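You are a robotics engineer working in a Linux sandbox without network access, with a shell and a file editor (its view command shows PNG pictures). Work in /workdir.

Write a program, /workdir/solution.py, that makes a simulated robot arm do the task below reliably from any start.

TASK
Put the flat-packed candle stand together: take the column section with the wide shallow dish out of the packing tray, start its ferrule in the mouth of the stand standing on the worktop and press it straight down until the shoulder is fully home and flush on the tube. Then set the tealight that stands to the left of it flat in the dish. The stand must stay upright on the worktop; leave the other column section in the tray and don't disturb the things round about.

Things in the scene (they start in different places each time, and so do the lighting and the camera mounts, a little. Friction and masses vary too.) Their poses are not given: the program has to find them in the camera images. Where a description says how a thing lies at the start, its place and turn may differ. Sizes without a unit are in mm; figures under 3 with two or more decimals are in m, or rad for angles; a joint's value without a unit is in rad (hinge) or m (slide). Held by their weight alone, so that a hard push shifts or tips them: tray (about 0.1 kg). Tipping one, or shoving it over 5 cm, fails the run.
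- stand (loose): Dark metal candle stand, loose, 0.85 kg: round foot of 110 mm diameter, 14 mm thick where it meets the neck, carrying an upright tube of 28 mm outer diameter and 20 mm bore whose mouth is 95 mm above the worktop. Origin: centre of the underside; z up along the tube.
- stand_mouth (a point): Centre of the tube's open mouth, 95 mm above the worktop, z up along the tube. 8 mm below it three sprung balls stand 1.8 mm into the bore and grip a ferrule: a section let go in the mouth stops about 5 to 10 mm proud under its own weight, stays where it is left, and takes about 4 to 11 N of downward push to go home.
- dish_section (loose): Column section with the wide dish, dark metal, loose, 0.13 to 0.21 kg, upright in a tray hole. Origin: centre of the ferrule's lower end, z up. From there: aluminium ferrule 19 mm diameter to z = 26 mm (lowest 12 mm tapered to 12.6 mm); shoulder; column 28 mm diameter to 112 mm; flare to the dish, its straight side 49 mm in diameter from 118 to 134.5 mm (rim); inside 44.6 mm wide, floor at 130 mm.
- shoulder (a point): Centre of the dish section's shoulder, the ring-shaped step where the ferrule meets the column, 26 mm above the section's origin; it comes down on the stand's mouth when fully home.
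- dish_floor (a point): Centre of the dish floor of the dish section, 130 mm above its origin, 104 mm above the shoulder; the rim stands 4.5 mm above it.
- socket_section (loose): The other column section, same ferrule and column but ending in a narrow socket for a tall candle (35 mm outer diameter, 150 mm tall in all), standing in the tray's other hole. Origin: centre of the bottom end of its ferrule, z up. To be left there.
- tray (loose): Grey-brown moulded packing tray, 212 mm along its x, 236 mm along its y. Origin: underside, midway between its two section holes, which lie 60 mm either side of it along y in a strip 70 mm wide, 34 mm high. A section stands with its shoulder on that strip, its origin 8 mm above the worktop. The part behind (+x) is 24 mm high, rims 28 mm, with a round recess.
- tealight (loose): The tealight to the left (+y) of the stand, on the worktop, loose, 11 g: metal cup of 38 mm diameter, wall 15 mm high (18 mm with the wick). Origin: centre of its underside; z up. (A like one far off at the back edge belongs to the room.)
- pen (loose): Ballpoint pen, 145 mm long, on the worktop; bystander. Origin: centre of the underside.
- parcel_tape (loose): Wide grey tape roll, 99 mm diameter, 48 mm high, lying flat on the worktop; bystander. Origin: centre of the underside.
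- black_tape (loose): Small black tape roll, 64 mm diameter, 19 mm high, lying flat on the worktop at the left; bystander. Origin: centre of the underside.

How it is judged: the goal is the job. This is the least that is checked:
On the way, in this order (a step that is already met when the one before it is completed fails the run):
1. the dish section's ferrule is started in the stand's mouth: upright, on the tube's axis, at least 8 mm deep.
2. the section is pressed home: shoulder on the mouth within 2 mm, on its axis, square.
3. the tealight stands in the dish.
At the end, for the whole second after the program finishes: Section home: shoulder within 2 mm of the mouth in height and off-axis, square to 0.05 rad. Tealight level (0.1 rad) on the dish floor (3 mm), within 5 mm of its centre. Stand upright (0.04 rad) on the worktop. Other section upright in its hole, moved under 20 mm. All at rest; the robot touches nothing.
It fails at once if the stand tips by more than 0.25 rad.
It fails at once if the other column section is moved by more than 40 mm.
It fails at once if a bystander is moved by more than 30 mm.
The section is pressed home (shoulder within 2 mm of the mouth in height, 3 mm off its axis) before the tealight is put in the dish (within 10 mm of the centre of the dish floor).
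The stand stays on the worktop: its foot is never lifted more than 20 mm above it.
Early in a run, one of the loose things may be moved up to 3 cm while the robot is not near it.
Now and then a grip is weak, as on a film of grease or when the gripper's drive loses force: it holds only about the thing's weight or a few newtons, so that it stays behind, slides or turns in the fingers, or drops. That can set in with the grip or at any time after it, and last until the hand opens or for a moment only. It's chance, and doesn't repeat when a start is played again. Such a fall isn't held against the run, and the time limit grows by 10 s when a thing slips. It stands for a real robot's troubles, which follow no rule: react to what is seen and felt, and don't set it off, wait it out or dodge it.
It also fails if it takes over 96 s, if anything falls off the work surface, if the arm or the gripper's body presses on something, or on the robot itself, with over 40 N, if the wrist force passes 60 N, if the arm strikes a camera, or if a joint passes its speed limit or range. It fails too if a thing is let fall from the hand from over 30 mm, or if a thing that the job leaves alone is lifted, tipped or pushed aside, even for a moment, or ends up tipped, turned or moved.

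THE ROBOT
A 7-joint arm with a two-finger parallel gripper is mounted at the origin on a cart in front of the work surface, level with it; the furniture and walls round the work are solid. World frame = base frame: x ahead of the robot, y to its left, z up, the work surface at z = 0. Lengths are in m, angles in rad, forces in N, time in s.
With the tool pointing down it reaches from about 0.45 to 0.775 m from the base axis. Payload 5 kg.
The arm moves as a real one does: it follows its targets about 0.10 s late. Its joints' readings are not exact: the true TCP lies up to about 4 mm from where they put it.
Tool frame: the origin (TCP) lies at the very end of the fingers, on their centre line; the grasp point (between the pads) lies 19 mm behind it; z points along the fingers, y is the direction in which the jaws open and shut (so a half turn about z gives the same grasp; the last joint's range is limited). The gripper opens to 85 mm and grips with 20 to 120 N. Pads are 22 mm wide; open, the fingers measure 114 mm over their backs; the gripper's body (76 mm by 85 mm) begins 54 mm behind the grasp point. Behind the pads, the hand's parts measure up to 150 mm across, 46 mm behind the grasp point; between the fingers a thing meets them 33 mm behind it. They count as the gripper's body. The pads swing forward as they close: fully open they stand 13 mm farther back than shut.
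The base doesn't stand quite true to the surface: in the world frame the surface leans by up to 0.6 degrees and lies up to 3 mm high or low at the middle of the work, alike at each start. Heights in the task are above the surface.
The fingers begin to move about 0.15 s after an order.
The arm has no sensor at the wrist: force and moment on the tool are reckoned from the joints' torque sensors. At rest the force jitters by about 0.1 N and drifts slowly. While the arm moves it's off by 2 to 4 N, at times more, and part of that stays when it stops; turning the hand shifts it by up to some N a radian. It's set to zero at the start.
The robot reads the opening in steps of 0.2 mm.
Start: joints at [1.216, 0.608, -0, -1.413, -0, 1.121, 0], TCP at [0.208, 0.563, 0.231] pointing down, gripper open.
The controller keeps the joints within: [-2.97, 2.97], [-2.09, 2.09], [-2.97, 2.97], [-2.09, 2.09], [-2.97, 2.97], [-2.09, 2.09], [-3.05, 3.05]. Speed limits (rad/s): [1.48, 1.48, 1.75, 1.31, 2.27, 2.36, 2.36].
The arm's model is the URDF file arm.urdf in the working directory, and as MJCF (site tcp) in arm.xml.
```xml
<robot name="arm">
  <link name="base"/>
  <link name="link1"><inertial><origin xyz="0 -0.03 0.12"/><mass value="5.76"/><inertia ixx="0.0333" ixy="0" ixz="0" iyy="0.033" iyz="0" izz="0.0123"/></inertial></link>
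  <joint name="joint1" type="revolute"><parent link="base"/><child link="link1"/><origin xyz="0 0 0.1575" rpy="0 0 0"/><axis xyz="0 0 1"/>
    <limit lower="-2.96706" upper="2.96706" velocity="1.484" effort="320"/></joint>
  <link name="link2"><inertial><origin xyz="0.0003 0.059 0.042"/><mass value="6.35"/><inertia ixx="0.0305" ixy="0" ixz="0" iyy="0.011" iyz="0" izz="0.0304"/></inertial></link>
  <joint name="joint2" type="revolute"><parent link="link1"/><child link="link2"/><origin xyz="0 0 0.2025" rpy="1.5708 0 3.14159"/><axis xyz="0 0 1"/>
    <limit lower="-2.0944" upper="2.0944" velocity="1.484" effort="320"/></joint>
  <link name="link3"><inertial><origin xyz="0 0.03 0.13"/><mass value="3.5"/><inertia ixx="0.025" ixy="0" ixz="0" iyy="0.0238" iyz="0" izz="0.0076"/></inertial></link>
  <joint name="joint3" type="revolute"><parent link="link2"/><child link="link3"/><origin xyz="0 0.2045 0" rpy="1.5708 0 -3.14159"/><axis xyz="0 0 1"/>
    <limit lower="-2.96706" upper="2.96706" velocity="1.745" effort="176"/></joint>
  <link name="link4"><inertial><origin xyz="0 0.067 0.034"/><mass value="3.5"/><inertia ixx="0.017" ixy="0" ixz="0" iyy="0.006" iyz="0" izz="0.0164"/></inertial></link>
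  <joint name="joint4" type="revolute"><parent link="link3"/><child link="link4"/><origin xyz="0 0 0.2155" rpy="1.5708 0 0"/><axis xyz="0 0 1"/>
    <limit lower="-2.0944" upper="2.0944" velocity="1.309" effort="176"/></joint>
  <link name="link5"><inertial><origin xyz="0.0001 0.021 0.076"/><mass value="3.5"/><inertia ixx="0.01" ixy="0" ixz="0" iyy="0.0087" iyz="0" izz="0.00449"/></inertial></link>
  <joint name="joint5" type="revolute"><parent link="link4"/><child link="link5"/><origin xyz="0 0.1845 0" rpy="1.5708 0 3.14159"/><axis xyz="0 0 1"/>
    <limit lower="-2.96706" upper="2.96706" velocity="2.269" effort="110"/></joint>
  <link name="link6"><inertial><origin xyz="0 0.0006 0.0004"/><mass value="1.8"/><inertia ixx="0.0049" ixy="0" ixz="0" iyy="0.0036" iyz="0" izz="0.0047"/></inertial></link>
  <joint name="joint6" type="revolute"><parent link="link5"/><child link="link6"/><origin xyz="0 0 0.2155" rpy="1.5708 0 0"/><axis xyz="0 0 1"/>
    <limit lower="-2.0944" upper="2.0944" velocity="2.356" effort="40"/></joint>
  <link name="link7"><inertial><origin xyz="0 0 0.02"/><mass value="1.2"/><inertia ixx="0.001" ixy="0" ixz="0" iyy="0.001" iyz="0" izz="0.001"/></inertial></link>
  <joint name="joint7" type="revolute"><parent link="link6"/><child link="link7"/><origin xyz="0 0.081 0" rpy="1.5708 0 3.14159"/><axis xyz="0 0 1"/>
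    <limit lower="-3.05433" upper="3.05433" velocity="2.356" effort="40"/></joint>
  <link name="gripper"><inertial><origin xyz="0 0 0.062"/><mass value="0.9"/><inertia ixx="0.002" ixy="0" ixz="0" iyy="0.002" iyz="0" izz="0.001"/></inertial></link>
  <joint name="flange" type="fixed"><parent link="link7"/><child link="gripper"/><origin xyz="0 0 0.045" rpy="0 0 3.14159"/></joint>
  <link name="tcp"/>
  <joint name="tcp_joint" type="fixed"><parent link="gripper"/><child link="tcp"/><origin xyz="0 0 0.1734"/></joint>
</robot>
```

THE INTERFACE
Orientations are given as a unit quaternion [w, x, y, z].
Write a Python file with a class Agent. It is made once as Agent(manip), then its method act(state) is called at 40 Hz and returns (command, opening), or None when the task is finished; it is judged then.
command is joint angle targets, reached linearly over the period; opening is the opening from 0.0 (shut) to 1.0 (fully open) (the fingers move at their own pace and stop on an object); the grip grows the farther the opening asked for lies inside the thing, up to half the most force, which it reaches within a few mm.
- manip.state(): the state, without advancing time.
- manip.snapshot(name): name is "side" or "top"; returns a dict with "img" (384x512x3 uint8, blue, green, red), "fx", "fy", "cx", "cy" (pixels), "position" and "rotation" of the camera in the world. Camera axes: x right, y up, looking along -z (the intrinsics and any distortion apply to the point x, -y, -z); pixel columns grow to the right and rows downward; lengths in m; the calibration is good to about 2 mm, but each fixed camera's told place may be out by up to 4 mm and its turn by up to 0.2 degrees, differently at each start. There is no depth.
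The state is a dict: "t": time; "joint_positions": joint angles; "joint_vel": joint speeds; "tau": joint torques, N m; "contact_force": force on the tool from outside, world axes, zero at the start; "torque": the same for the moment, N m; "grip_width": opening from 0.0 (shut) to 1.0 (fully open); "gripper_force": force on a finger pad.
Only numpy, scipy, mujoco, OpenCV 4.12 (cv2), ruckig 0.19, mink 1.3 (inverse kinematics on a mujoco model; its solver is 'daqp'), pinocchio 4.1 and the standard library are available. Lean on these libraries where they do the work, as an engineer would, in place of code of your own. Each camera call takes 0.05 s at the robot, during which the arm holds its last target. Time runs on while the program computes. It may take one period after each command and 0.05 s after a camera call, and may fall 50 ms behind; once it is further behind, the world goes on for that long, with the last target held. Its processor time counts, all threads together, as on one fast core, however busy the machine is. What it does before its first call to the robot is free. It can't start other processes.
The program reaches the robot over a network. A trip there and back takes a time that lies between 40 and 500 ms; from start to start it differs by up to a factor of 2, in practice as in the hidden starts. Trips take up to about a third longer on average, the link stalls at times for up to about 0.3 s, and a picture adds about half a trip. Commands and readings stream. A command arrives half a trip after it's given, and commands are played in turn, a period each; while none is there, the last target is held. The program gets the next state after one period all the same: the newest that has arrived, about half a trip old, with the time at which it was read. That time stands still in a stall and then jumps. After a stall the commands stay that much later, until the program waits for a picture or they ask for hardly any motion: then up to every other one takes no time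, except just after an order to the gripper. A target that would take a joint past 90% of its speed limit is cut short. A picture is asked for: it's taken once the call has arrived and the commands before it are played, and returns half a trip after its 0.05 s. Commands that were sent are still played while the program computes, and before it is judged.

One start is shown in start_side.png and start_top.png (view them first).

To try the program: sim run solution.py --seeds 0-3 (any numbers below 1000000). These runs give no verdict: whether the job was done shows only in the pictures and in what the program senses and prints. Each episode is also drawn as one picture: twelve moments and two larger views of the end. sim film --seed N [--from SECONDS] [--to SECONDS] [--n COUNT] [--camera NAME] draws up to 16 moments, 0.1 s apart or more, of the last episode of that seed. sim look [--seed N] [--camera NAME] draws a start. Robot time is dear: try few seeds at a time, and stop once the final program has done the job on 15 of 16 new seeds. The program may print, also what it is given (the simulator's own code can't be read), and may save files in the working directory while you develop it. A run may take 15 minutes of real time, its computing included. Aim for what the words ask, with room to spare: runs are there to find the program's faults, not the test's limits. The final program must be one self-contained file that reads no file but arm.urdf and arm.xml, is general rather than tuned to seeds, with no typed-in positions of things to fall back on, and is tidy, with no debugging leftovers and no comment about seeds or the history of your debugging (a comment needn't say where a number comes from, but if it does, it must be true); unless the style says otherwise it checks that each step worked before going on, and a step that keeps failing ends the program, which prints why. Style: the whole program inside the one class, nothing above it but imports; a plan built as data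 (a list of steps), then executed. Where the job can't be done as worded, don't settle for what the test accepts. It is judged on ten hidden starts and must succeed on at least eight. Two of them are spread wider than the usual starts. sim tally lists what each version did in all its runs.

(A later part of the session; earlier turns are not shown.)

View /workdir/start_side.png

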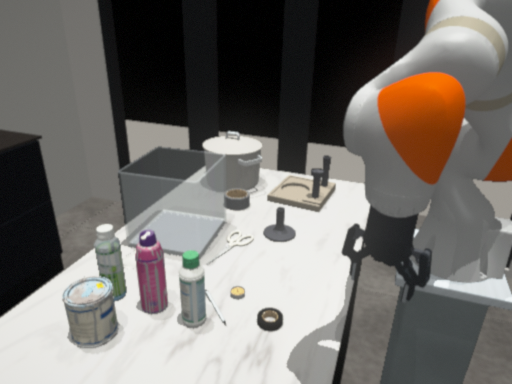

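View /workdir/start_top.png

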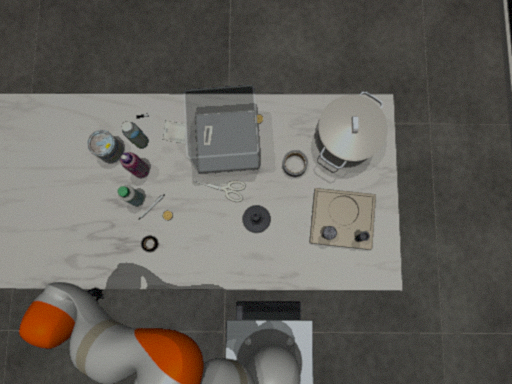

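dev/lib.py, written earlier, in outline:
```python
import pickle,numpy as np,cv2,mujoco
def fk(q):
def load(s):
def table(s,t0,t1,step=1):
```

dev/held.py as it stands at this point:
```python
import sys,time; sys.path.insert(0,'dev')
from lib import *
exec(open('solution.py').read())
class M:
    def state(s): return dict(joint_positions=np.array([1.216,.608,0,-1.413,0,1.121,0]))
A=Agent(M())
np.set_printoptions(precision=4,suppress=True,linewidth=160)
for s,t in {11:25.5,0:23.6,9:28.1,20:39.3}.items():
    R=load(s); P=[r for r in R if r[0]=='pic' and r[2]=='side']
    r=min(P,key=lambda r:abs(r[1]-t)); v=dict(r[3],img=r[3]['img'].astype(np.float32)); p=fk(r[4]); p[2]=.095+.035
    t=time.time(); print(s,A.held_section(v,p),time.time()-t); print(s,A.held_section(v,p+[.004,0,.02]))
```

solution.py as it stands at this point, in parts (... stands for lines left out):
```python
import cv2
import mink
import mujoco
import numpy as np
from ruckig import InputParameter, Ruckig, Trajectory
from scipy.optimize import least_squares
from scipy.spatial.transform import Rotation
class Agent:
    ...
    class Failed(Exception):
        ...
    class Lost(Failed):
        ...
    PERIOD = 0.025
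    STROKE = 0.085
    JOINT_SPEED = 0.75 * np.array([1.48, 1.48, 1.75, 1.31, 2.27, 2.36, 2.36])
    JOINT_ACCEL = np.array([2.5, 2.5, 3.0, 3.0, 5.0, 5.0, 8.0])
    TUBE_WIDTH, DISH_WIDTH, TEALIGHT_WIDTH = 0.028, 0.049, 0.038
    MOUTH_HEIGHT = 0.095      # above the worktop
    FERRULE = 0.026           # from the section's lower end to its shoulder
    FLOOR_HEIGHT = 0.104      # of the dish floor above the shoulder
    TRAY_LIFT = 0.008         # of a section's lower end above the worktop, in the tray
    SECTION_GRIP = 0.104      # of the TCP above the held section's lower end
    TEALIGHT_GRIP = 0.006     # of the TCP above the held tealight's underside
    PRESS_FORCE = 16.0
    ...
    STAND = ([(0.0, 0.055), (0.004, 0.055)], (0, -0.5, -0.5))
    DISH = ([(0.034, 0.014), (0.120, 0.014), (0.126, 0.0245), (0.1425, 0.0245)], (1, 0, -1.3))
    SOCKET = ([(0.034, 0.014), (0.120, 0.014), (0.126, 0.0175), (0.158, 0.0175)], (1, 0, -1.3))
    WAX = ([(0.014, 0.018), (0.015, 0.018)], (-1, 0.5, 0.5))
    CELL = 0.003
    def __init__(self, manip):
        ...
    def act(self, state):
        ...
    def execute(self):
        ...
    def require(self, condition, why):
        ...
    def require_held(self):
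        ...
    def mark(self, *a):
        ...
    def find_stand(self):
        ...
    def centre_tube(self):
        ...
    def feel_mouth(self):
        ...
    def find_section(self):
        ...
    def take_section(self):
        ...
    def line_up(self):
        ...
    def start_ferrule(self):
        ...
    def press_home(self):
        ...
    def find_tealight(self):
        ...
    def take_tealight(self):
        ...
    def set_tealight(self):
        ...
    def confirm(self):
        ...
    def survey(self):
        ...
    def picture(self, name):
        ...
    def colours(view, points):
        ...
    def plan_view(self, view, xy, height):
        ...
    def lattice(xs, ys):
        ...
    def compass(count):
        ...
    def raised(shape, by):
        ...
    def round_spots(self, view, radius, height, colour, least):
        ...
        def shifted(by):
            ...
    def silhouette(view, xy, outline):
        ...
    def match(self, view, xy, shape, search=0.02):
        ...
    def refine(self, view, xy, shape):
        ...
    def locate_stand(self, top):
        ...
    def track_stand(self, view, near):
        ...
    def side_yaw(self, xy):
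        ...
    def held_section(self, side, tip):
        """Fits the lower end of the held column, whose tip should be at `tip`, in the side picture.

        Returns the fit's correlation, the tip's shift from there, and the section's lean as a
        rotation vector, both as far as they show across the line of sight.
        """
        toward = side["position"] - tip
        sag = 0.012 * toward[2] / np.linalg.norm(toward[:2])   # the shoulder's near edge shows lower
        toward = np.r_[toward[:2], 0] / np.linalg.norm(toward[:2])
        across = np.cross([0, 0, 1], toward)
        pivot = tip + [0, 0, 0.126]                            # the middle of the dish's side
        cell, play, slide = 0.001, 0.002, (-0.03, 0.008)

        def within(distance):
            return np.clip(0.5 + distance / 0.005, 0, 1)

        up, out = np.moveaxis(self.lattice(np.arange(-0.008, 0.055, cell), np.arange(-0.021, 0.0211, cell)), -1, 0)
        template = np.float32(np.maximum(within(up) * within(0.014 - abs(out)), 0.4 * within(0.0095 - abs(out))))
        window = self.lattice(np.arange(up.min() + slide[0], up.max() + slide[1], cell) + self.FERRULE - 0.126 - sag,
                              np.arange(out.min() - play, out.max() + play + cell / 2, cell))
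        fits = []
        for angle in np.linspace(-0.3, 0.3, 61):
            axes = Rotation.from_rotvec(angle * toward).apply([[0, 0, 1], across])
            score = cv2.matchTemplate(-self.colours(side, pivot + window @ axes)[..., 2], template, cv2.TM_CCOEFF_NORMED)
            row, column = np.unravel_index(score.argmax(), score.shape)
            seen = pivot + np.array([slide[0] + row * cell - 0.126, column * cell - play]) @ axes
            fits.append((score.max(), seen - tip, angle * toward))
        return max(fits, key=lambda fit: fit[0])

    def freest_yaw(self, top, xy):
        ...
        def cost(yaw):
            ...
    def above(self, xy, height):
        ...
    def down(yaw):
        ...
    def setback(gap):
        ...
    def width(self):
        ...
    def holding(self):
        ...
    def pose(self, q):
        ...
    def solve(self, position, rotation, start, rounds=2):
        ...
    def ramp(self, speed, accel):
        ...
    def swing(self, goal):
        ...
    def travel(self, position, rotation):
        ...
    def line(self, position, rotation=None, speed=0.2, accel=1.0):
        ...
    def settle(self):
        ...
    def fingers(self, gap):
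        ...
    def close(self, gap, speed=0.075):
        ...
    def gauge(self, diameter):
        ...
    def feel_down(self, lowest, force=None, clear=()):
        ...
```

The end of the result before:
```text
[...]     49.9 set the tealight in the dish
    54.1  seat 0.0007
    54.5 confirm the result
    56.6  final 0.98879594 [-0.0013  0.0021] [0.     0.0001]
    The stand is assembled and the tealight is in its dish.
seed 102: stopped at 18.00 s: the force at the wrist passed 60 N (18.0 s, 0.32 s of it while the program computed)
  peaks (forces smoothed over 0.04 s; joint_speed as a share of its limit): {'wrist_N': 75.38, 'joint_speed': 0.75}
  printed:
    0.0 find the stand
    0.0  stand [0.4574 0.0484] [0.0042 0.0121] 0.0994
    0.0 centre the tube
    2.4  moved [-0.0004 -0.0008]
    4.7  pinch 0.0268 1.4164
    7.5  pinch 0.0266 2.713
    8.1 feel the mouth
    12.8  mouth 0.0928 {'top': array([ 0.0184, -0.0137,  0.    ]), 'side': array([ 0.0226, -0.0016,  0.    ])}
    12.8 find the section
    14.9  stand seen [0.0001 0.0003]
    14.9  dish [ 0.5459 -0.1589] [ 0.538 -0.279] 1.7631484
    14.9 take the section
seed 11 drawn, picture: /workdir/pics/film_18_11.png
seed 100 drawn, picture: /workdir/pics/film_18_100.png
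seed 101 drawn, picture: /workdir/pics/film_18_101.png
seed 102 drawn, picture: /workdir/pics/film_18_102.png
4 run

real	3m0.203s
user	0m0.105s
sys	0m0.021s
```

```bash
cd /workdir; sim film --seed 101 --from 1.6 --to 4.6 --n 16 --camera side; sim film --seed 102 --from 1.6 --to 4.6 --n 16 --camera side; cd dev; python -c "
from lib import *
table(101,2,4.6,3);print();table(102,2,4.9,3); print(); table(102,16.5,18.1,3)"
```

```text
picture: /workdir/pics/part_0_101.png
picture: /workdir/pics/part_1_102.png
2.07 z 147.33 cmd 132.29 F [0.5 1.2 1.5] M [-15. -54.  75.] w 66.1/66 gf 0.0
2.14 z 141.66 cmd 130.64 F [ 0.9 -0.6  0. ] M [-25. -17.  41.] w 66.1/66 gf 0.0
2.22 z 137.15 cmd 130.04 F [-0.5 -0.6  0.1] M [-29. -22.  56.] w 66.1/66 gf 0.0
2.28 z 134.13 cmd 130.00 F [ 0.4 -0.1 -1.4] M [-47.  19.  50.] w 66.1/66 gf 0.0
--  moved
2.63 z 130.01 cmd 129.30 F [0.3 1.5 0.6] M [ -7. -12.  29.] w 66.1/66 gf 0.0
2.71 z 130.00 cmd 124.59 F [0.2 1.6 0.5] M [ -8. -11.  30.] w 66.1/66 gf 0.0
2.78 z 129.99 cmd 114.32 F [0.2 1.5 0.7] M [ -7. -11.  28.] w 66.1/66 gf 0.0
2.86 z 129.52 cmd 100.04 F [-0.3  1.3  1.6] M [ -5. -16.  30.] w 66.1/66 gf 0.0
2.93 z 126.46 cmd 85.09 F [-0.1  1.5  3.5] M [  4. -34.  32.] w 66.1/66 gf 0.0
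3.01 z 118.71 cmd 71.73 F [-0.5  0.6  2.8] M [  6. -26.  17.] w 66.1/66 gf 0.0
3.08 z 106.59 cmd 63.26 F [-0.1  1.5  1.7] M [ -3. -21.  32.] w 66.1/66 gf 0.0
3.16 z 92.35 cmd 60.21 F [0.6 1.  1.5] M [  9. -30.  13.] w 66.1/66 gf 0.0
3.23 z 78.54 cmd 60.00 F [0.4 1.1 0.1] M [  4. -25.  21.] w 66.1/66 gf 0.0
3.31 z 68.03 cmd 60.00 F [ 1.7  0.6 -1. ] M [ 3. -6. -6.] w 66.1/66 gf 0.0
3.38 z 62.41 cmd 60.00 F [2.  0.8 1.5] M [ 24. -43.  -4.] w 66.1/66 gf 0.0
3.45 z 60.62 cmd 60.00 F [1.5 0.9 2. ] M [ 20. -40.   2.] w 66.1/60 gf 0.0
3.53 z 60.09 cmd 60.00 F [1.6 0.6 2.5] M [ 22. -39.  -5.] w 66.1/55 gf 0.0
3.61 z 60.01 cmd 60.00 F [1.5 0.6 2.7] M [ 25. -42.  -5.] w 66.1/49 gf 0.0
3.68 z 60.00 cmd 60.00 F [1.4 0.6 2.6] M [ 23. -43.  -3.] w 66.1/43 gf 0.0
3.76 z 60.00 cmd 60.00 F [1.6 0.7 2.5] M [ 23. -42.  -4.] w 62.0/38 gf 0.0
3.83 z 60.00 cmd 60.00 F [1.6 0.6 2.7] M [ 24. -42.  -4.] w 56.4/32 gf 0.0
3.91 z 60.00 cmd 60.00 F [1.5 0.6 2.6] M [ 24. -42.  -5.] w 50.8/27 gf 0.0
3.97 z 60.00 cmd 60.00 F [1.4 0.7 2.6] M [ 24. -43.  -3.] w 46.2/26 gf 0.0
3.97 z 60.00 cmd 60.00 F [1.4 0.7 2.6] M [ 24. -43.  -3.] w 46.2/26 gf 0.0
4.12 z 60.00 cmd 60.00 F [1.4 0.7 2.7] M [ 24. -43.  -3.] w 34.6/26 gf 0.0
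4.20 z 60.00 cmd 60.00 F [1.5 0.6 2.6] M [ 24. -43.  -4.] w 28.9/26 gf 0.0
4.28 z 60.00 cmd 60.00 F [1.5 0.6 2.6] M [ 24. -43.  -4.] w 28.5/26 gf 0.0
4.36 z 60.00 cmd 60.00 F [1.5 0.6 2.6] M [ 25. -43.  -5.] w 27.0/26 gf 0.0
--  pinch
4.43 z 60.00 cmd 60.00 F [1.4 0.6 2.7] M [ 24. -43.  -3.] w 26.6/56 gf 0.0
4.51 z 60.00 cmd 60.00 F [1.4 0.6 2.7] M [ 24. -43.  -3.] w 26.6/56 gf 0.0
4.58 z 60.00 cmd 60.00 F [1.4 0.6 2.7] M [ 24. -44.  -3.] w 26.6/56 gf 0.0

2.07 z 165.96 cmd 137.25 F [1.2 2.1 0.7] M [ 7. -9.  2.] w 66.1/66 gf 0.0
2.14 z 158.73 cmd 133.84 F [ 1.5  1.3 -0.7] M [ 1. -7.  1.] w 66.1/66 gf 0.0
2.22 z 151.77 cmd 131.54 F [ 2.6  2.1 -0.4] M [  0. -11.  -1.] w 66.1/66 gf 0.0
2.30 z 144.80 cmd 130.32 F [ 1.8 -0.7 -0.6] M [-10.  -8.   1.] w 66.1/66 gf 0.0
2.37 z 140.17 cmd 130.01 F [ 1. -1. -0.] M [-10.  -5.   1.] w 66.1/66 gf 0.0
--  moved
2.44 z 136.06 cmd 129.97 F [ 0.8 -0.8 -0.5] M [-11.  -1.   0.] w 66.1/66 gf 0.0
2.90 z 130.00 cmd 128.34 F [0.7 2.1 1. ] M [ 6. -3.  1.] w 66.1/66 gf 0.0
2.98 z 130.01 cmd 121.78 F [0.7 2.  1. ] M [ 6. -2. -0.] w 66.1/66 gf 0.0
3.05 z 130.00 cmd 109.82 F [0.6 2.1 1. ] M [ 6. -2.  1.] w 66.1/66 gf 0.0
3.12 z 129.96 cmd 95.05 F [0.6 1.8 1.2] M [ 5. -2.  0.] w 66.1/66 gf 0.0
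3.21 z 128.87 cmd 80.27 F [0.3 1.4 2.5] M [ 5. -2.  1.] w 66.1/66 gf 0.0
3.27 z 125.79 cmd 68.28 F [0.3 0.6 3.4] M [ 4. -1. -0.] w 66.1/66 gf 0.0
3.36 z 115.06 cmd 61.69 F [0.7 1.2 3.3] M [ 7. -3. -0.] w 66.1/66 gf 0.0
3.42 z 103.50 cmd 60.03 F [0.7 0.8 2.1] M [ 4. -3. -0.] w 66.1/66 gf 0.0
3.50 z 89.15 cmd 60.00 F [0.2 1.1 1.5] M [ 6. -3.  0.] w 66.1/66 gf 0.0
3.58 z 75.83 cmd 60.00 F [ 0.1 -0.1  1. ] M [ 5. -3. -0.] w 66.1/66 gf 0.0
3.66 z 65.61 cmd 60.00 F [ 0.5  1.  -0.4] M [ 5. -2.  1.] w 66.1/64 gf 0.0
3.73 z 61.77 cmd 60.00 F [-0.9  1.1  0. ] M [3. 1. 3.] w 66.1/58 gf 0.0
3.81 z 60.31 cmd 60.00 F [-0.4  0.9  1.4] M [ 5. -2.  2.] w 66.1/53 gf 0.0
3.88 z 60.06 cmd 60.00 F [-0.4  0.4  1.6] M [ 5. -2.  2.] w 66.1/47 gf 0.0
3.96 z 60.01 cmd 60.00 F [-0.4  0.6  1.5] M [5. 0. 1.] w 66.1/42 gf 0.0
4.03 z 60.00 cmd 60.00 F [-0.4  0.6  1.6] M [ 4. -1.  2.] w 66.1/36 gf 0.0
4.11 z 60.00 cmd 60.00 F [-0.4  0.6  1.5] M [ 5. -1.  2.] w 60.0/30 gf 0.0
4.11 z 60.00 cmd 60.00 F [-0.4  0.6  1.5] M [ 5. -1.  2.] w 60.0/26 gf 0.0
4.26 z 60.00 cmd 60.00 F [-0.8  1.5  2.6] M [30. 22. -1.] w 48.8/26 gf 1.0
4.33 z 60.00 cmd 60.00 F [-5.9  8.8  8.9] M [197. 131. -22.] w 43.4/26 gf 5.4
4.41 z 59.99 cmd 60.00 F [-0.   2.1  0.1] M [48.  9. -7.] w 38.2/26 gf 1.2
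4.48 z 59.99 cmd 60.00 F [-0.4  2.6  1. ] M [63. 13. -9.] w 37.8/26 gf 1.6
4.56 z 60.00 cmd 60.00 F [-5.4  9.   7.5] M [178. 115. -19.] w 33.3/26 gf 4.7
4.63 z 59.98 cmd 60.00 F [-0.5  2.9 -0.7] M [63.  6. -9.] w 27.6/26 gf 1.5
--  pinch
4.71 z 59.99 cmd 60.00 F [0.4 3.4 0.4] M [70.  9. -9.] w 26.6/56 gf 1.8
4.78 z 59.98 cmd 60.00 F [0.4 3.4 0.3] M [71.  7. -9.] w 26.6/56 gf 1.8
4.86 z 59.98 cmd 60.00 F [0.4 3.4 0.3] M [70.  7. -9.] w 26.6/56 gf 1.8

16.55 z 207.67 cmd 194.05 F [2.1 2.9 0.9] M [  8. -10.   4.] w 70.0/70 gf 0.0
16.62 z 204.68 cmd 191.14 F [ 0.8  2.5 -0.2] M [ 7. -6.  5.] w 70.0/70 gf 0.0
16.70 z 201.70 cmd 188.24 F [2.5 2.9 0.8] M [  7. -12.   6.] w 70.0/70 gf 0.0
16.77 z 198.76 cmd 185.42 F [2.3 2.4 0.1] M [ 5. -9.  5.] w 70.0/70 gf 0.0
16.86 z 195.50 cmd 182.95 F [3.6 1.9 0.2] M [  3. -12.   5.] w 70.0/70 gf 0.0
16.93 z 192.90 cmd 180.97 F [ 2.1  3.1 -0.5] M [ 4. -8.  8.] w 70.0/70 gf 0.0
17.01 z 189.67 cmd 179.48 F [ 2.6  1.5 -0.4] M [  3. -10.   6.] w 70.0/70 gf 0.0
17.08 z 186.83 cmd 178.47 F [ 1.3  1.3 -0.7] M [-3. -6.  5.] w 70.0/70 gf 0.0
17.15 z 184.48 cmd 177.94 F [ 2.3 -0.6  0.3] M [-11.  -8.   6.] w 70.0/70 gf 0.0
17.23 z 182.01 cmd 177.82 F [ 1.7 -0.8 -0.6] M [-13.  -4.   6.] w 70.0/70 gf 0.0
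17.30 z 180.45 cmd 177.61 F [ 2.4 -1.4  0.2] M [-15.  -5.   7.] w 70.0/70 gf 0.0
17.38 z 179.04 cmd 174.59 F [ 0.9 -1.3  0.3] M [-15.  -0.   5.] w 70.0/70 gf 0.0
17.46 z 178.27 cmd 166.17 F [ 0.5 -0.1  0.7] M [-12.   0.   6.] w 70.0/70 gf 0.0
17.53 z 177.93 cmd 152.83 F [ 0.2  0.8 -0.2] M [-4.  1.  3.] w 70.0/70 gf 0.0
17.60 z 177.74 cmd 137.88 F [1.8 1.6 0.2] M [ 1. -3.  7.] w 70.0/70 gf 0.0
17.68 z 175.78 cmd 123.90 F [2.2 1.  2.2] M [-1. -4.  6.] w 70.0/70 gf 0.0
17.76 z 169.71 cmd 114.32 F [0.6 0.2 2.1] M [-1. -2.  1.] w 70.0/70 gf 0.0
17.82 z 160.22 cmd 110.28 F [0.1 0.6 2.9] M [-3. -3.  1.] w 70.0/70 gf 0.0
```

View /workdir/pics/part_0_101.png

```bash
cd /workdir/dev; python -c "
from lib import *
T=[]
for s in (101,102,9,11):
  P=[r for r in load(s) if r[0]=='pic' and r[2]=='side'][:3]
  print([r[1] for r in P])
  T.append(np.hstack([cv2.resize(r[3]['img'][150:280,220:370],None,fx=4,fy=4,interpolation=cv2.INTER_CUBIC) for r in P]))
cv2.imwrite('/tmp/t.png',np.vstack(T[:2]))"
```

View /tmp/t.png

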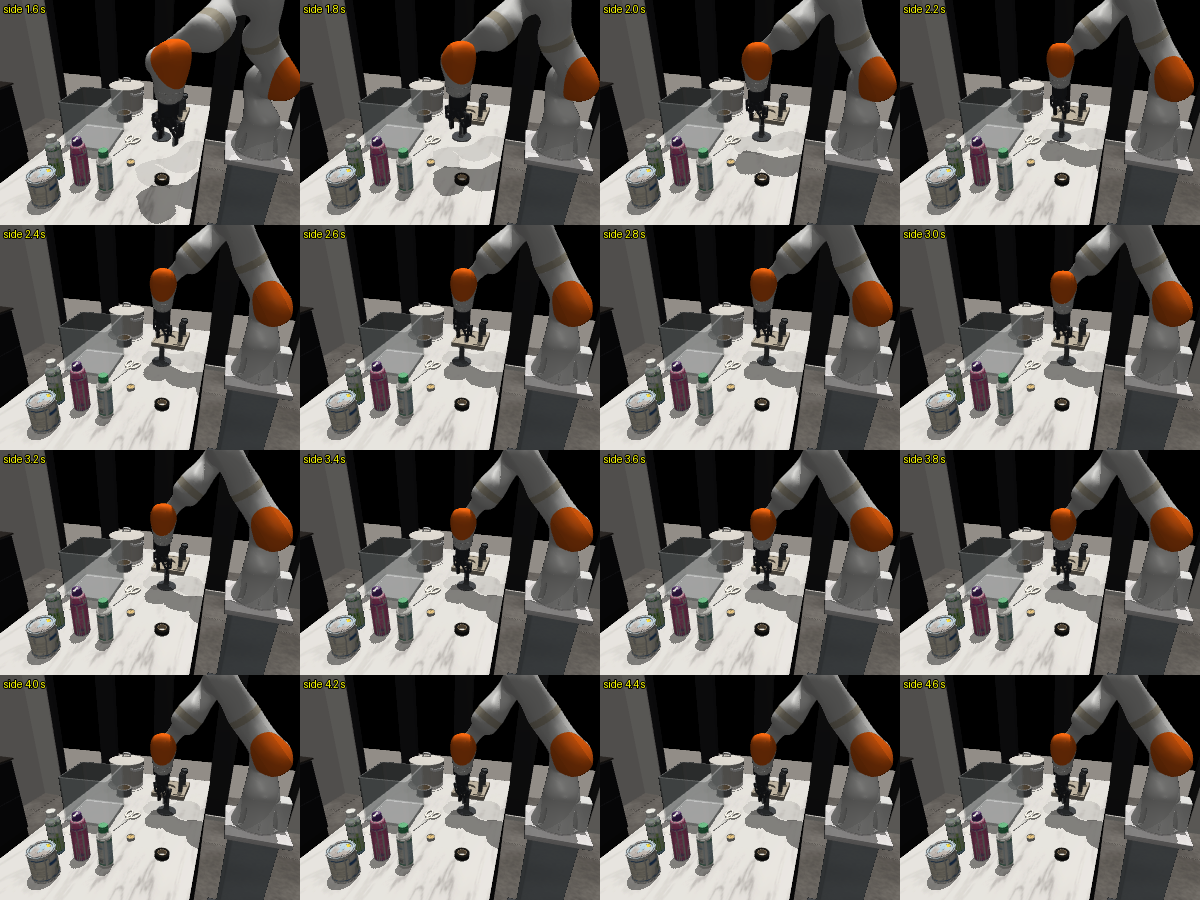

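```text
[0.0, 2.3167, 7.3083]
[0.0, 2.4417, 8.65]
[0.0, 2.4667, 4.9667]
[0.0, 2.1, 8.2667]
```

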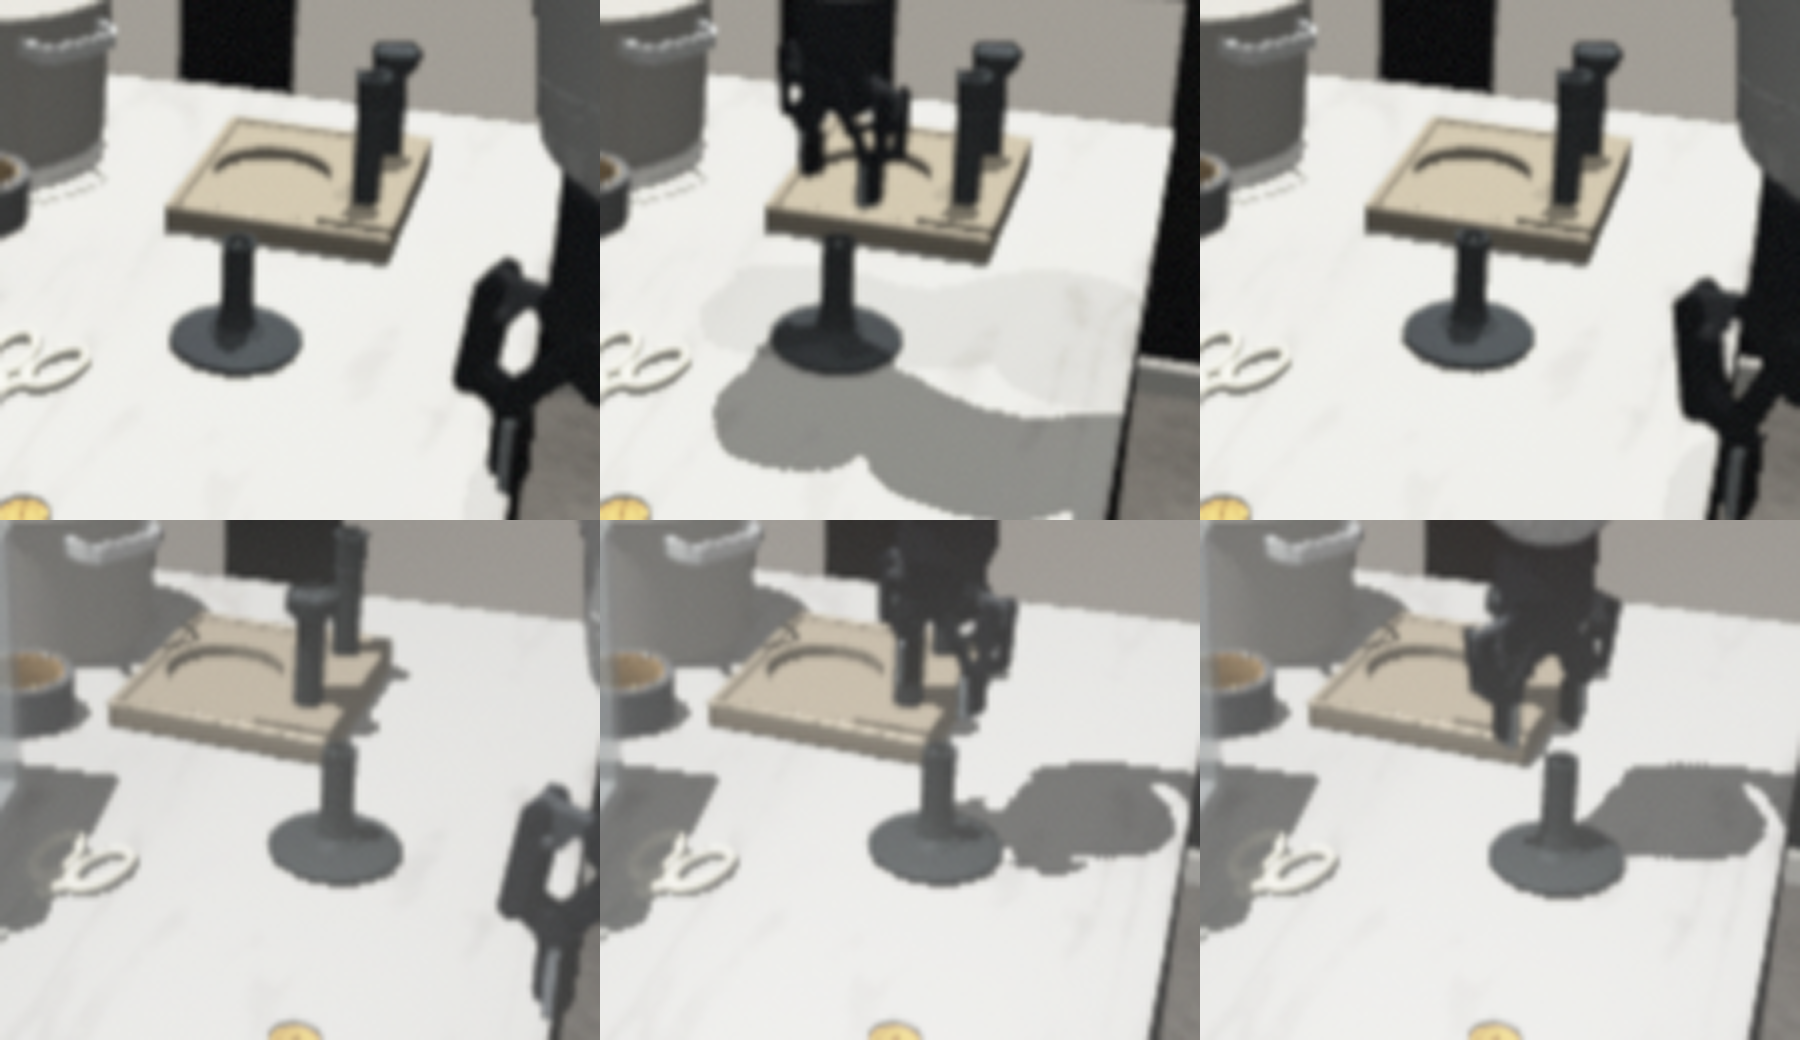

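```bash
cd /workdir/dev; python -c "
from lib import *
table(100,17.3,18.0);print();table(100,19.6,20.3);print(); table(100,26.5,31.6,8);print();table(101,33,37.2,8);print();table(11,25.5,30.2,8)"
cd ..; cat > dev/held.py <<'E'
import sys,time; sys.path.insert(0,'dev')
from lib import *
src=open('solution.py').read()
class M:
    def state(s): return dict(joint_positions=np.array([1.216,.608,0,-1.413,0,1.121,0]))
np.set_printoptions(precision=1,suppress=True,linewidth=160)
D=[]
for s in sys.argv[1:]:
    R=load(s); i=[k for k,r in enumerate(R) if r[0]=='mark' and r[2]==' held'][0]
    r=[r for r in R[:i] if r[0]=='pic'][-1]; v=dict(r[3],img=r[3]['img'].astype(np.float32)); p=fk(r[4]); p[2]=.095+.035; D.append((s,v,p))
for name,rep in (('base',[]),('log',[('-self.colours(side, pivot + window @ axes)[..., 2]','-np.log(self.colours(side, pivot + window @ axes)[..., 2]+10)')]),
  ('log40',[('-self.colours(side, pivot + window @ axes)[..., 2]','-np.log(self.colours(side, pivot + window @ axes)[..., 2]+10)'),('0.008, 0.055, cell','0.01, 0.035, cell'),('0.4 * within','0.25 * within')])):
    t=src
    for a,b in rep: t=t.replace(a,b)
    exec(t); A=Agent(M()); print(name)
    for s,v,p in D:
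        o=[A.held_section(v,p+dd) for dd in ([0,0,0],[0,0,.02])]
        print('  ',s,*[f'{a:.2f} {b*1e3} {np.linalg.norm(c):.2f} |' for a,b,c in o])
E
python dev/held.py 0 9 20 11 100 101
```

```text
17.32 z 110.08 cmd 110.08 F [-2.8  5.   2. ] M [ 30.  23. -14.] w 68.5/57 gf 0.0
17.34 z 110.08 cmd 110.08 F [-2.8  5.   2.1] M [ 29.  23. -16.] w 67.6/56 gf 0.0
17.37 z 110.08 cmd 110.08 F [-2.7  5.1  2. ] M [ 30.  23. -15.] w 66.7/55 gf 0.0
17.39 z 110.08 cmd 110.08 F [-2.8  5.   2. ] M [ 29.  23. -15.] w 65.9/54 gf 0.0
17.42 z 110.08 cmd 110.08 F [-2.7  5.   2. ] M [ 30.  22. -15.] w 65.0/53 gf 0.0
17.44 z 110.07 cmd 110.08 F [-2.8  5.   2. ] M [ 29.  23. -15.] w 64.1/52 gf 0.0
17.47 z 110.07 cmd 110.08 F [-2.7  5.   2. ] M [ 30.  23. -15.] w 63.3/52 gf 0.0
17.49 z 110.08 cmd 110.08 F [-2.7  5.   2. ] M [ 29.  22. -15.] w 62.4/51 gf 0.0
17.52 z 110.08 cmd 110.08 F [-2.8  5.   2. ] M [ 29.  24. -15.] w 61.6/50 gf 0.0
17.54 z 110.08 cmd 110.08 F [-2.7  5.   2. ] M [ 30.  23. -15.] w 60.7/50 gf 0.0
17.57 z 110.07 cmd 110.08 F [-2.8  4.9  2. ] M [ 30.  23. -15.] w 59.8/50 gf 0.0
17.58 z 110.08 cmd 110.08 F [-2.7  5.   2. ] M [ 30.  23. -16.] w 59.2/50 gf 0.0
17.62 z 110.08 cmd 110.08 F [-2.8  4.9  2. ] M [ 29.  22. -15.] w 58.1/50 gf 0.0
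17.64 z 110.08 cmd 110.08 F [-2.7  5.   2. ] M [ 29.  23. -16.] w 57.2/50 gf 0.0
17.67 z 110.07 cmd 110.08 F [-2.7  4.9  2. ] M [ 29.  23. -15.] w 56.4/50 gf 0.0
17.69 z 110.08 cmd 110.08 F [-2.8  4.8  2. ] M [ 29.  23. -15.] w 55.5/50 gf 0.0
17.72 z 110.08 cmd 110.08 F [-3.   4.8  1.9] M [ 28.  25. -15.] w 54.6/50 gf 0.0
17.74 z 110.07 cmd 110.08 F [-3.2  4.9  2.1] M [ 28.  28. -15.] w 53.8/50 gf 0.1
17.77 z 110.08 cmd 110.08 F [-3.1  4.9  2. ] M [ 28.  27. -15.] w 52.9/50 gf 0.1
17.79 z 110.08 cmd 110.08 F [-3.   4.9  2. ] M [ 29.  25. -14.] w 52.1/50 gf 0.0
17.82 z 110.08 cmd 110.08 F [-3.   4.8  2.1] M [ 28.  26. -14.] w 51.2/50 gf 0.1
17.84 z 110.07 cmd 110.08 F [-3.   4.8  2.1] M [ 27.  27. -14.] w 50.3/50 gf 0.1
--  gauge
17.87 z 110.07 cmd 110.08 F [-2.9  4.7  2.3] M [ 28.  27. -14.] w 50.1/70 gf 0.6
17.89 z 110.08 cmd 110.08 F [-2.8  4.8  2.4] M [ 28.  25. -13.] w 50.1/70 gf 0.8
17.92 z 110.08 cmd 110.08 F [-2.8  4.8  2.5] M [ 28.  25. -14.] w 50.1/70 gf 0.8
17.94 z 110.09 cmd 110.08 F [-2.9  4.7  2.5] M [ 28.  25. -15.] w 50.1/70 gf 0.8
17.97 z 110.08 cmd 110.08 F [-2.8  4.7  2.5] M [ 28.  25. -14.] w 50.1/70 gf 0.8
17.99 z 110.08 cmd 110.08 F [-2.8  4.7  2.5] M [ 27.  25. -16.] w 50.1/70 gf 0.8

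19.62 z 110.08 cmd 110.08 F [-1.4  2.2  0.9] M [ 8.  8. -8.] w 68.5/57 gf 0.0
19.64 z 110.08 cmd 110.08 F [-1.3  2.2  0.9] M [ 8.  9. -8.] w 67.6/56 gf 0.0
19.67 z 110.08 cmd 110.08 F [-1.3  2.4  0.9] M [ 9.  8. -8.] w 66.7/55 gf 0.0
19.69 z 110.08 cmd 110.08 F [-1.3  2.4  0.9] M [10.  9. -9.] w 65.9/54 gf 0.0
19.72 z 110.08 cmd 110.08 F [-1.4  2.3  0.9] M [ 8.  8. -8.] w 65.0/53 gf 0.0
19.74 z 110.08 cmd 110.08 F [-1.3  2.3  0.9] M [ 9.  8. -8.] w 64.1/52 gf 0.0
19.77 z 110.07 cmd 110.08 F [-1.2  2.3  0.8] M [ 9.  8. -8.] w 63.3/52 gf 0.0
19.79 z 110.08 cmd 110.08 F [-1.3  2.3  0.9] M [ 8.  8. -8.] w 62.4/51 gf 0.0
19.82 z 110.07 cmd 110.08 F [-1.2  2.2  0.8] M [ 8.  7. -8.] w 61.6/50 gf 0.0
19.84 z 110.08 cmd 110.08 F [-1.3  2.2  0.9] M [ 8.  8. -9.] w 60.7/50 gf 0.0
19.87 z 110.07 cmd 110.08 F [-1.3  2.3  0.9] M [ 8.  8. -8.] w 59.8/50 gf 0.0
19.89 z 110.08 cmd 110.08 F [-1.2  2.2  0.9] M [ 8.  8. -8.] w 59.0/50 gf 0.0
19.91 z 110.08 cmd 110.08 F [-1.2  2.2  0.9] M [ 8.  7. -8.] w 58.3/50 gf 0.0
19.94 z 110.07 cmd 110.08 F [-1.3  2.3  0.9] M [ 8.  8. -8.] w 57.2/50 gf 0.0
19.97 z 110.08 cmd 110.08 F [-1.2  2.3  0.9] M [ 7.  8. -8.] w 56.4/50 gf 0.0
19.99 z 110.08 cmd 110.08 F [-1.3  2.3  1. ] M [ 8.  8. -8.] w 55.5/50 gf 0.0
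20.02 z 110.07 cmd 110.08 F [-1.2  2.3  0.9] M [ 8.  9. -9.] w 54.6/50 gf 0.0
20.03 z 110.08 cmd 110.08 F [-1.3  2.2  0.9] M [ 7.  9. -8.] w 54.0/50 gf 0.0
20.07 z 110.08 cmd 110.08 F [-1.2  2.3  1.1] M [ 8.  8. -8.] w 52.9/50 gf 0.0
20.09 z 110.08 cmd 110.08 F [-1.4  2.   1.1] M [ 6.  8. -9.] w 52.1/50 gf 0.0
20.12 z 110.08 cmd 110.08 F [-1.2  1.9  1. ] M [ 3.  7. -9.] w 51.2/50 gf 0.1
20.14 z 110.08 cmd 110.08 F [-1.2  2.   1. ] M [ 5.  7. -8.] w 50.3/50 gf 0.1
--  gauge
20.17 z 110.08 cmd 110.08 F [-1.3  2.2  1.2] M [ 4.  7. -9.] w 50.1/50 gf 0.6
20.19 z 110.09 cmd 110.08 F [-1.6  2.2  1.4] M [ 5.  8. -9.] w 50.1/50 gf 0.8
20.21 z 110.09 cmd 110.08 F [-1.4  2.1  1.4] M [ 6.  7. -9.] w 50.1/50 gf 0.8
20.24 z 110.09 cmd 110.08 F [-1.4  2.1  1.2] M [ 6.  8. -9.] w 50.1/50 gf 0.8
20.27 z 110.09 cmd 110.08 F [-1.4  2.1  1.2] M [ 6.  8. -9.] w 50.1/50 gf 0.8
20.29 z 110.09 cmd 110.08 F [-1.5  2.2  1.2] M [ 7.  9. -9.] w 50.1/50 gf 0.8

26.68 z 195.51 cmd 194.38 F [-1.9  1.3  0.5] M [-1. 14. -9.] w 47.3/41 gf 61.8
26.88 z 194.63 cmd 193.50 F [-2.   1.4  1.1] M [ -3.  14. -10.] w 47.3/41 gf 61.8
27.07 z 193.78 cmd 192.66 F [-1.8  1.4  0.7] M [ -1.  12. -10.] w 47.3/41 gf 61.8
27.27 z 192.97 cmd 191.45 F [-2.1  1.3  0.2] M [  0.  13. -10.] w 47.3/41 gf 61.8
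27.48 z 192.33 cmd 187.45 F [-2.6  1.8  0.5] M [  2.  16. -13.] w 47.3/41 gf 61.8
27.67 z 189.63 cmd 183.63 F [-2.2  1.3  2.2] M [ -4.  17. -10.] w 47.3/41 gf 61.8
27.88 z 185.53 cmd 180.13 F [-2.4  3.6  3.9] M [ 62.  26. -10.] w 47.3/41 gf 62.0
28.07 z 181.77 cmd 180.13 F [-3.4  4.8  6.4] M [126.  46.  -9.] w 47.3/41 gf 62.2
28.27 z 180.29 cmd 179.16 F [-3.8  4.7  8.9] M [122.  48. -10.] w 47.3/41 gf 62.4
28.48 z 179.53 cmd 178.41 F [-3.4  5.   9.6] M [131.  47.  -9.] w 47.3/41 gf 62.4
28.68 z 178.96 cmd 177.83 F [-3.5  4.9 10.4] M [134.  48.  -9.] w 47.3/41 gf 62.5
28.88 z 178.27 cmd 177.14 F [-3.4  4.8  9.4] M [132.  42.  -9.] w 47.3/41 gf 62.4
29.07 z 177.57 cmd 176.45 F [-3.4  5.5 10.9] M [136.  46. -11.] w 47.3/41 gf 62.5
29.27 z 176.99 cmd 175.86 F [-3.8  6.1 14.1] M [142.  52. -12.] w 47.3/41 gf 62.8
29.48 z 176.40 cmd 175.27 F [-3.4  6.3 13.3] M [141.  49. -10.] w 47.3/41 gf 62.9
29.68 z 175.70 cmd 174.57 F [-3.2  5.6  9.7] M [131.  44. -10.] w 47.3/41 gf 62.6
29.88 z 175.05 cmd 173.93 F [-2.5  5.4 10.6] M [129.  40.  -8.] w 47.3/41 gf 62.6
30.07 z 174.44 cmd 173.31 F [-2.3  5.9 11. ] M [131.  40.  -7.] w 47.3/41 gf 62.7
30.27 z 173.81 cmd 172.68 F [-2.5  6.4 10.8] M [134.  41.  -9.] w 47.3/41 gf 62.7
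30.48 z 173.13 cmd 172.00 F [-1.9  6.4 10.8] M [133.  38.  -6.] w 47.3/41 gf 62.7
30.68 z 172.49 cmd 171.36 F [-1.7  6.1 10.6] M [133.  35.  -5.] w 47.3/41 gf 62.7
30.88 z 171.85 cmd 170.72 F [-1.9  6.2 10. ] M [134.  36.  -6.] w 47.3/41 gf 62.7
31.07 z 171.21 cmd 170.08 F [-2.   5.4 10.5] M [129.  36.  -5.] w 47.3/41 gf 62.7
31.27 z 170.56 cmd 169.43 F [-2.3  5.7 10.7] M [130.  38.  -6.] w 47.3/41 gf 62.7
--  stop
31.48 z 170.03 cmd 170.36 F [-3.1  5.8 20. ] M [132.  58.  -7.] w 47.3/64 gf 63.4

33.18 z 197.26 cmd 196.12 F [ 2.6  1.3 -1.1] M [-15.   2.  40.] w 47.5/41 gf 61.9
33.39 z 196.40 cmd 195.26 F [ 2.5  1.4 -0.6] M [-17.  -7.  41.] w 47.5/41 gf 61.9
33.59 z 195.47 cmd 194.33 F [ 3.   1.4 -0.7] M [-18.  -5.  44.] w 47.5/41 gf 61.9
33.79 z 194.53 cmd 193.39 F [ 2.3  1.2 -0.9] M [-16.  -4.  38.] w 47.5/41 gf 61.9
33.99 z 193.62 cmd 192.48 F [ 2.9  0.7 -0.6] M [-13.  -4.  28.] w 47.5/41 gf 61.9
34.19 z 192.73 cmd 190.43 F [ 3.4 -0.  -0.1] M [ -8. -13.  12.] w 47.5/41 gf 61.9
34.39 z 191.38 cmd 186.43 F [ 2.8 -0.   0.2] M [ -7. -18.  10.] w 47.5/41 gf 61.9
34.59 z 187.61 cmd 182.43 F [ 2.7 -0.2  0.6] M [ -9. -31.   6.] w 47.5/41 gf 61.9
34.79 z 183.62 cmd 178.43 F [2.7 0.4 0.9] M [-10.   1.  20.] w 47.5/41 gf 62.0
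34.99 z 179.72 cmd 176.92 F [1.6 0.2 7.4] M [-6. -7. 15.] w 47.5/41 gf 62.4
35.19 z 177.23 cmd 176.09 F [ 1.6  1.  10.2] M [-13.  -4.  29.] w 47.5/41 gf 62.7
35.39 z 176.65 cmd 175.51 F [ 1.8  1.  10.3] M [-14.  -6.  31.] w 47.5/41 gf 62.7
35.59 z 175.92 cmd 174.78 F [2.  0.7 6.7] M [-12.   1.  26.] w 47.5/41 gf 62.4
35.78 z 175.16 cmd 174.02 F [1.7 1.  7.3] M [-17.  -2.  33.] w 47.5/41 gf 62.4
35.99 z 174.33 cmd 173.19 F [1.5 1.7 7.3] M [-23.  -1.  49.] w 47.5/41 gf 62.5
36.19 z 173.57 cmd 172.43 F [2.2 1.1 7.3] M [-17.  -2.  35.] w 47.5/41 gf 62.5
36.39 z 172.81 cmd 171.67 F [2.2 1.5 7.1] M [-21.   8.  47.] w 47.5/41 gf 62.5
36.59 z 172.06 cmd 170.92 F [2.2 1.4 7.6] M [-22.  -1.  44.] w 47.5/41 gf 62.5
36.78 z 171.32 cmd 170.18 F [2.4 1.2 6.9] M [-17.  10.  40.] w 47.5/41 gf 62.5
36.98 z 170.56 cmd 169.42 F [2.5 1.6 7.4] M [-23.   4.  50.] w 47.5/41 gf 62.5
--  stop
37.18 z 170.09 cmd 170.51 F [ 0.6  1.8 24.7] M [-17.  41.  49.] w 47.5/64 gf 63.8

25.68 z 195.66 cmd 194.63 F [-0.8 -0.8  0.8] M [  7. -13.  -1.] w 47.3/41 gf 61.8
25.88 z 194.89 cmd 193.87 F [-0.9 -0.6  1.5] M [  9. -16.   1.] w 47.3/41 gf 61.8
26.07 z 194.08 cmd 193.06 F [-1.  -0.8  1.6] M [  9. -16.  -1.] w 47.3/41 gf 61.8
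26.27 z 193.26 cmd 192.23 F [-2.2 -0.8  1.4] M [  8. -17.   2.] w 47.3/41 gf 61.8
26.48 z 192.45 cmd 191.43 F [-2.  -0.4  0.9] M [  6. -15.   5.] w 47.3/41 gf 61.8
26.68 z 191.65 cmd 187.83 F [-1.9 -0.6  0.7] M [  5. -14.   2.] w 47.3/41 gf 61.8
26.88 z 189.01 cmd 183.83 F [-1.3 -0.   0.4] M [  4. -11.   3.] w 47.3/41 gf 61.8
27.07 z 185.04 cmd 179.83 F [-1.6  0.7  0.8] M [  7. -10.   7.] w 47.3/41 gf 61.8
27.27 z 181.09 cmd 176.27 F [-1.3  3.   4.3] M [71.  8.  6.] w 47.3/41 gf 62.0
27.48 z 177.30 cmd 176.27 F [-1.7  2.7  8.6] M [65. 18.  6.] w 47.3/41 gf 62.5
27.68 z 176.41 cmd 175.39 F [-2.   1.8  8. ] M [59. 21.  4.] w 47.3/41 gf 62.4
27.88 z 175.70 cmd 174.67 F [-1.9  2.  10.9] M [60. 20.  3.] w 47.3/41 gf 62.7
28.07 z 175.08 cmd 174.06 F [-2.1  2.3 10.9] M [61. 14.  5.] w 47.3/41 gf 62.7
28.27 z 174.44 cmd 173.41 F [-2.3  2.   9.3] M [56.  9.  6.] w 47.3/41 gf 62.5
28.48 z 173.78 cmd 172.76 F [-2.9  2.6  9.8] M [54.  5. 10.] w 47.3/41 gf 62.5
28.68 z 173.12 cmd 172.10 F [-3.1  2.9  9.7] M [52.  8. 13.] w 47.3/41 gf 62.5
28.88 z 172.46 cmd 171.44 F [-2.7  2.5  9.6] M [55.  6.  9.] w 47.3/41 gf 62.5
29.07 z 171.80 cmd 170.78 F [-2.8  2.   9.8] M [56.  2.  7.] w 47.3/41 gf 62.5
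29.27 z 171.15 cmd 170.13 F [-3.6  2.1 10.4] M [57.  2.  9.] w 47.3/41 gf 62.5
29.48 z 170.50 cmd 169.48 F [-3.4  1.8 10.9] M [57.  1.  8.] w 47.3/41 gf 62.5
29.68 z 169.84 cmd 168.82 F [-3.6  1.5 10.8] M [57. -0.  7.] w 47.3/41 gf 62.5
29.88 z 169.19 cmd 168.17 F [-3.1  1.9 10.3] M [55.  2.  8.] w 47.3/41 gf 62.5
--  stop
30.07 z 168.75 cmd 169.13 F [-5.2  2.  25.9] M [50. 35. 10.] w 47.3/64 gf 63.7
base
   0 0.77 [  1.    0.3 -25. ] 0.02 | 0.75 [ -0.5  -0.1 -25. ] 0.01 |
   9 0.92 [ 1.8  0.5 -2. ] 0.03 | 0.92 [  0.5   0.1 -22. ] 0.01 |
   20 0.94 [-3.3 -1.1  0. ] 0.02 | 0.93 [ -3.3  -1.1 -20. ] 0.01 |
   11 0.97 [1.  0.2 1. ] 0.00 | 0.97 [  1.    0.2 -19. ] 0.00 |
   100 0.91 [ 1.3  0.3 -3. ] 0.01 | 0.90 [  1.    0.2 -23. ] 0.00 |
   101 0.90 [0.2 0.1 1. ] 0.01 | 0.90 [  0.4   0.1 -19. ] 0.01 |
log
   0 0.72 [  1.    0.3 -25. ] 0.02 | 0.65 [ -0.5  -0.1 -25. ] 0.01 |
   9 0.93 [-0.3 -0.1 -2. ] 0.01 | 0.93 [  0.5   0.1 -22. ] 0.01 |
   20 0.92 [-3.3 -1.1  1. ] 0.02 | 0.92 [ -3.7  -1.2 -19. ] 0.02 |
   11 0.96 [1.  0.2 1. ] 0.00 | 0.96 [  1.    0.2 -19. ] 0.00 |
   100 0.90 [-0.5 -0.1 -1. ] 0.02 | 0.90 [  1.    0.2 -22. ] 0.00 |
   101 0.90 [0.2 0.1 2. ] 0.01 | 0.90 [  0.4   0.1 -18. ] 0.01 |
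log40
   0 0.88 [ 0.6  0.2 -5. ] 0.02 | 0.88 [ -0.5  -0.1 -25. ] 0.01 |
   9 0.92 [-0.5 -0.2 -2. ] 0.02 | 0.92 [  0.5   0.2 -22. ] 0.01 |
   20 0.92 [-3.1 -1.   1. ] 0.01 | 0.91 [ -3.3  -1.1 -20. ] 0.01 |
   11 0.96 [ 0.7  0.1 -0. ] 0.01 | 0.96 [  1.4   0.3 -20. ] 0.01 |
   100 0.90 [-0.5 -0.1 -1. ] 0.02 | 0.89 [  0.5   0.1 -21. ] 0.01 |
   101 0.90 [0.4 0.1 3. ] 0.02 | 0.90 [  0.   0. -17.] 0.00 |
```

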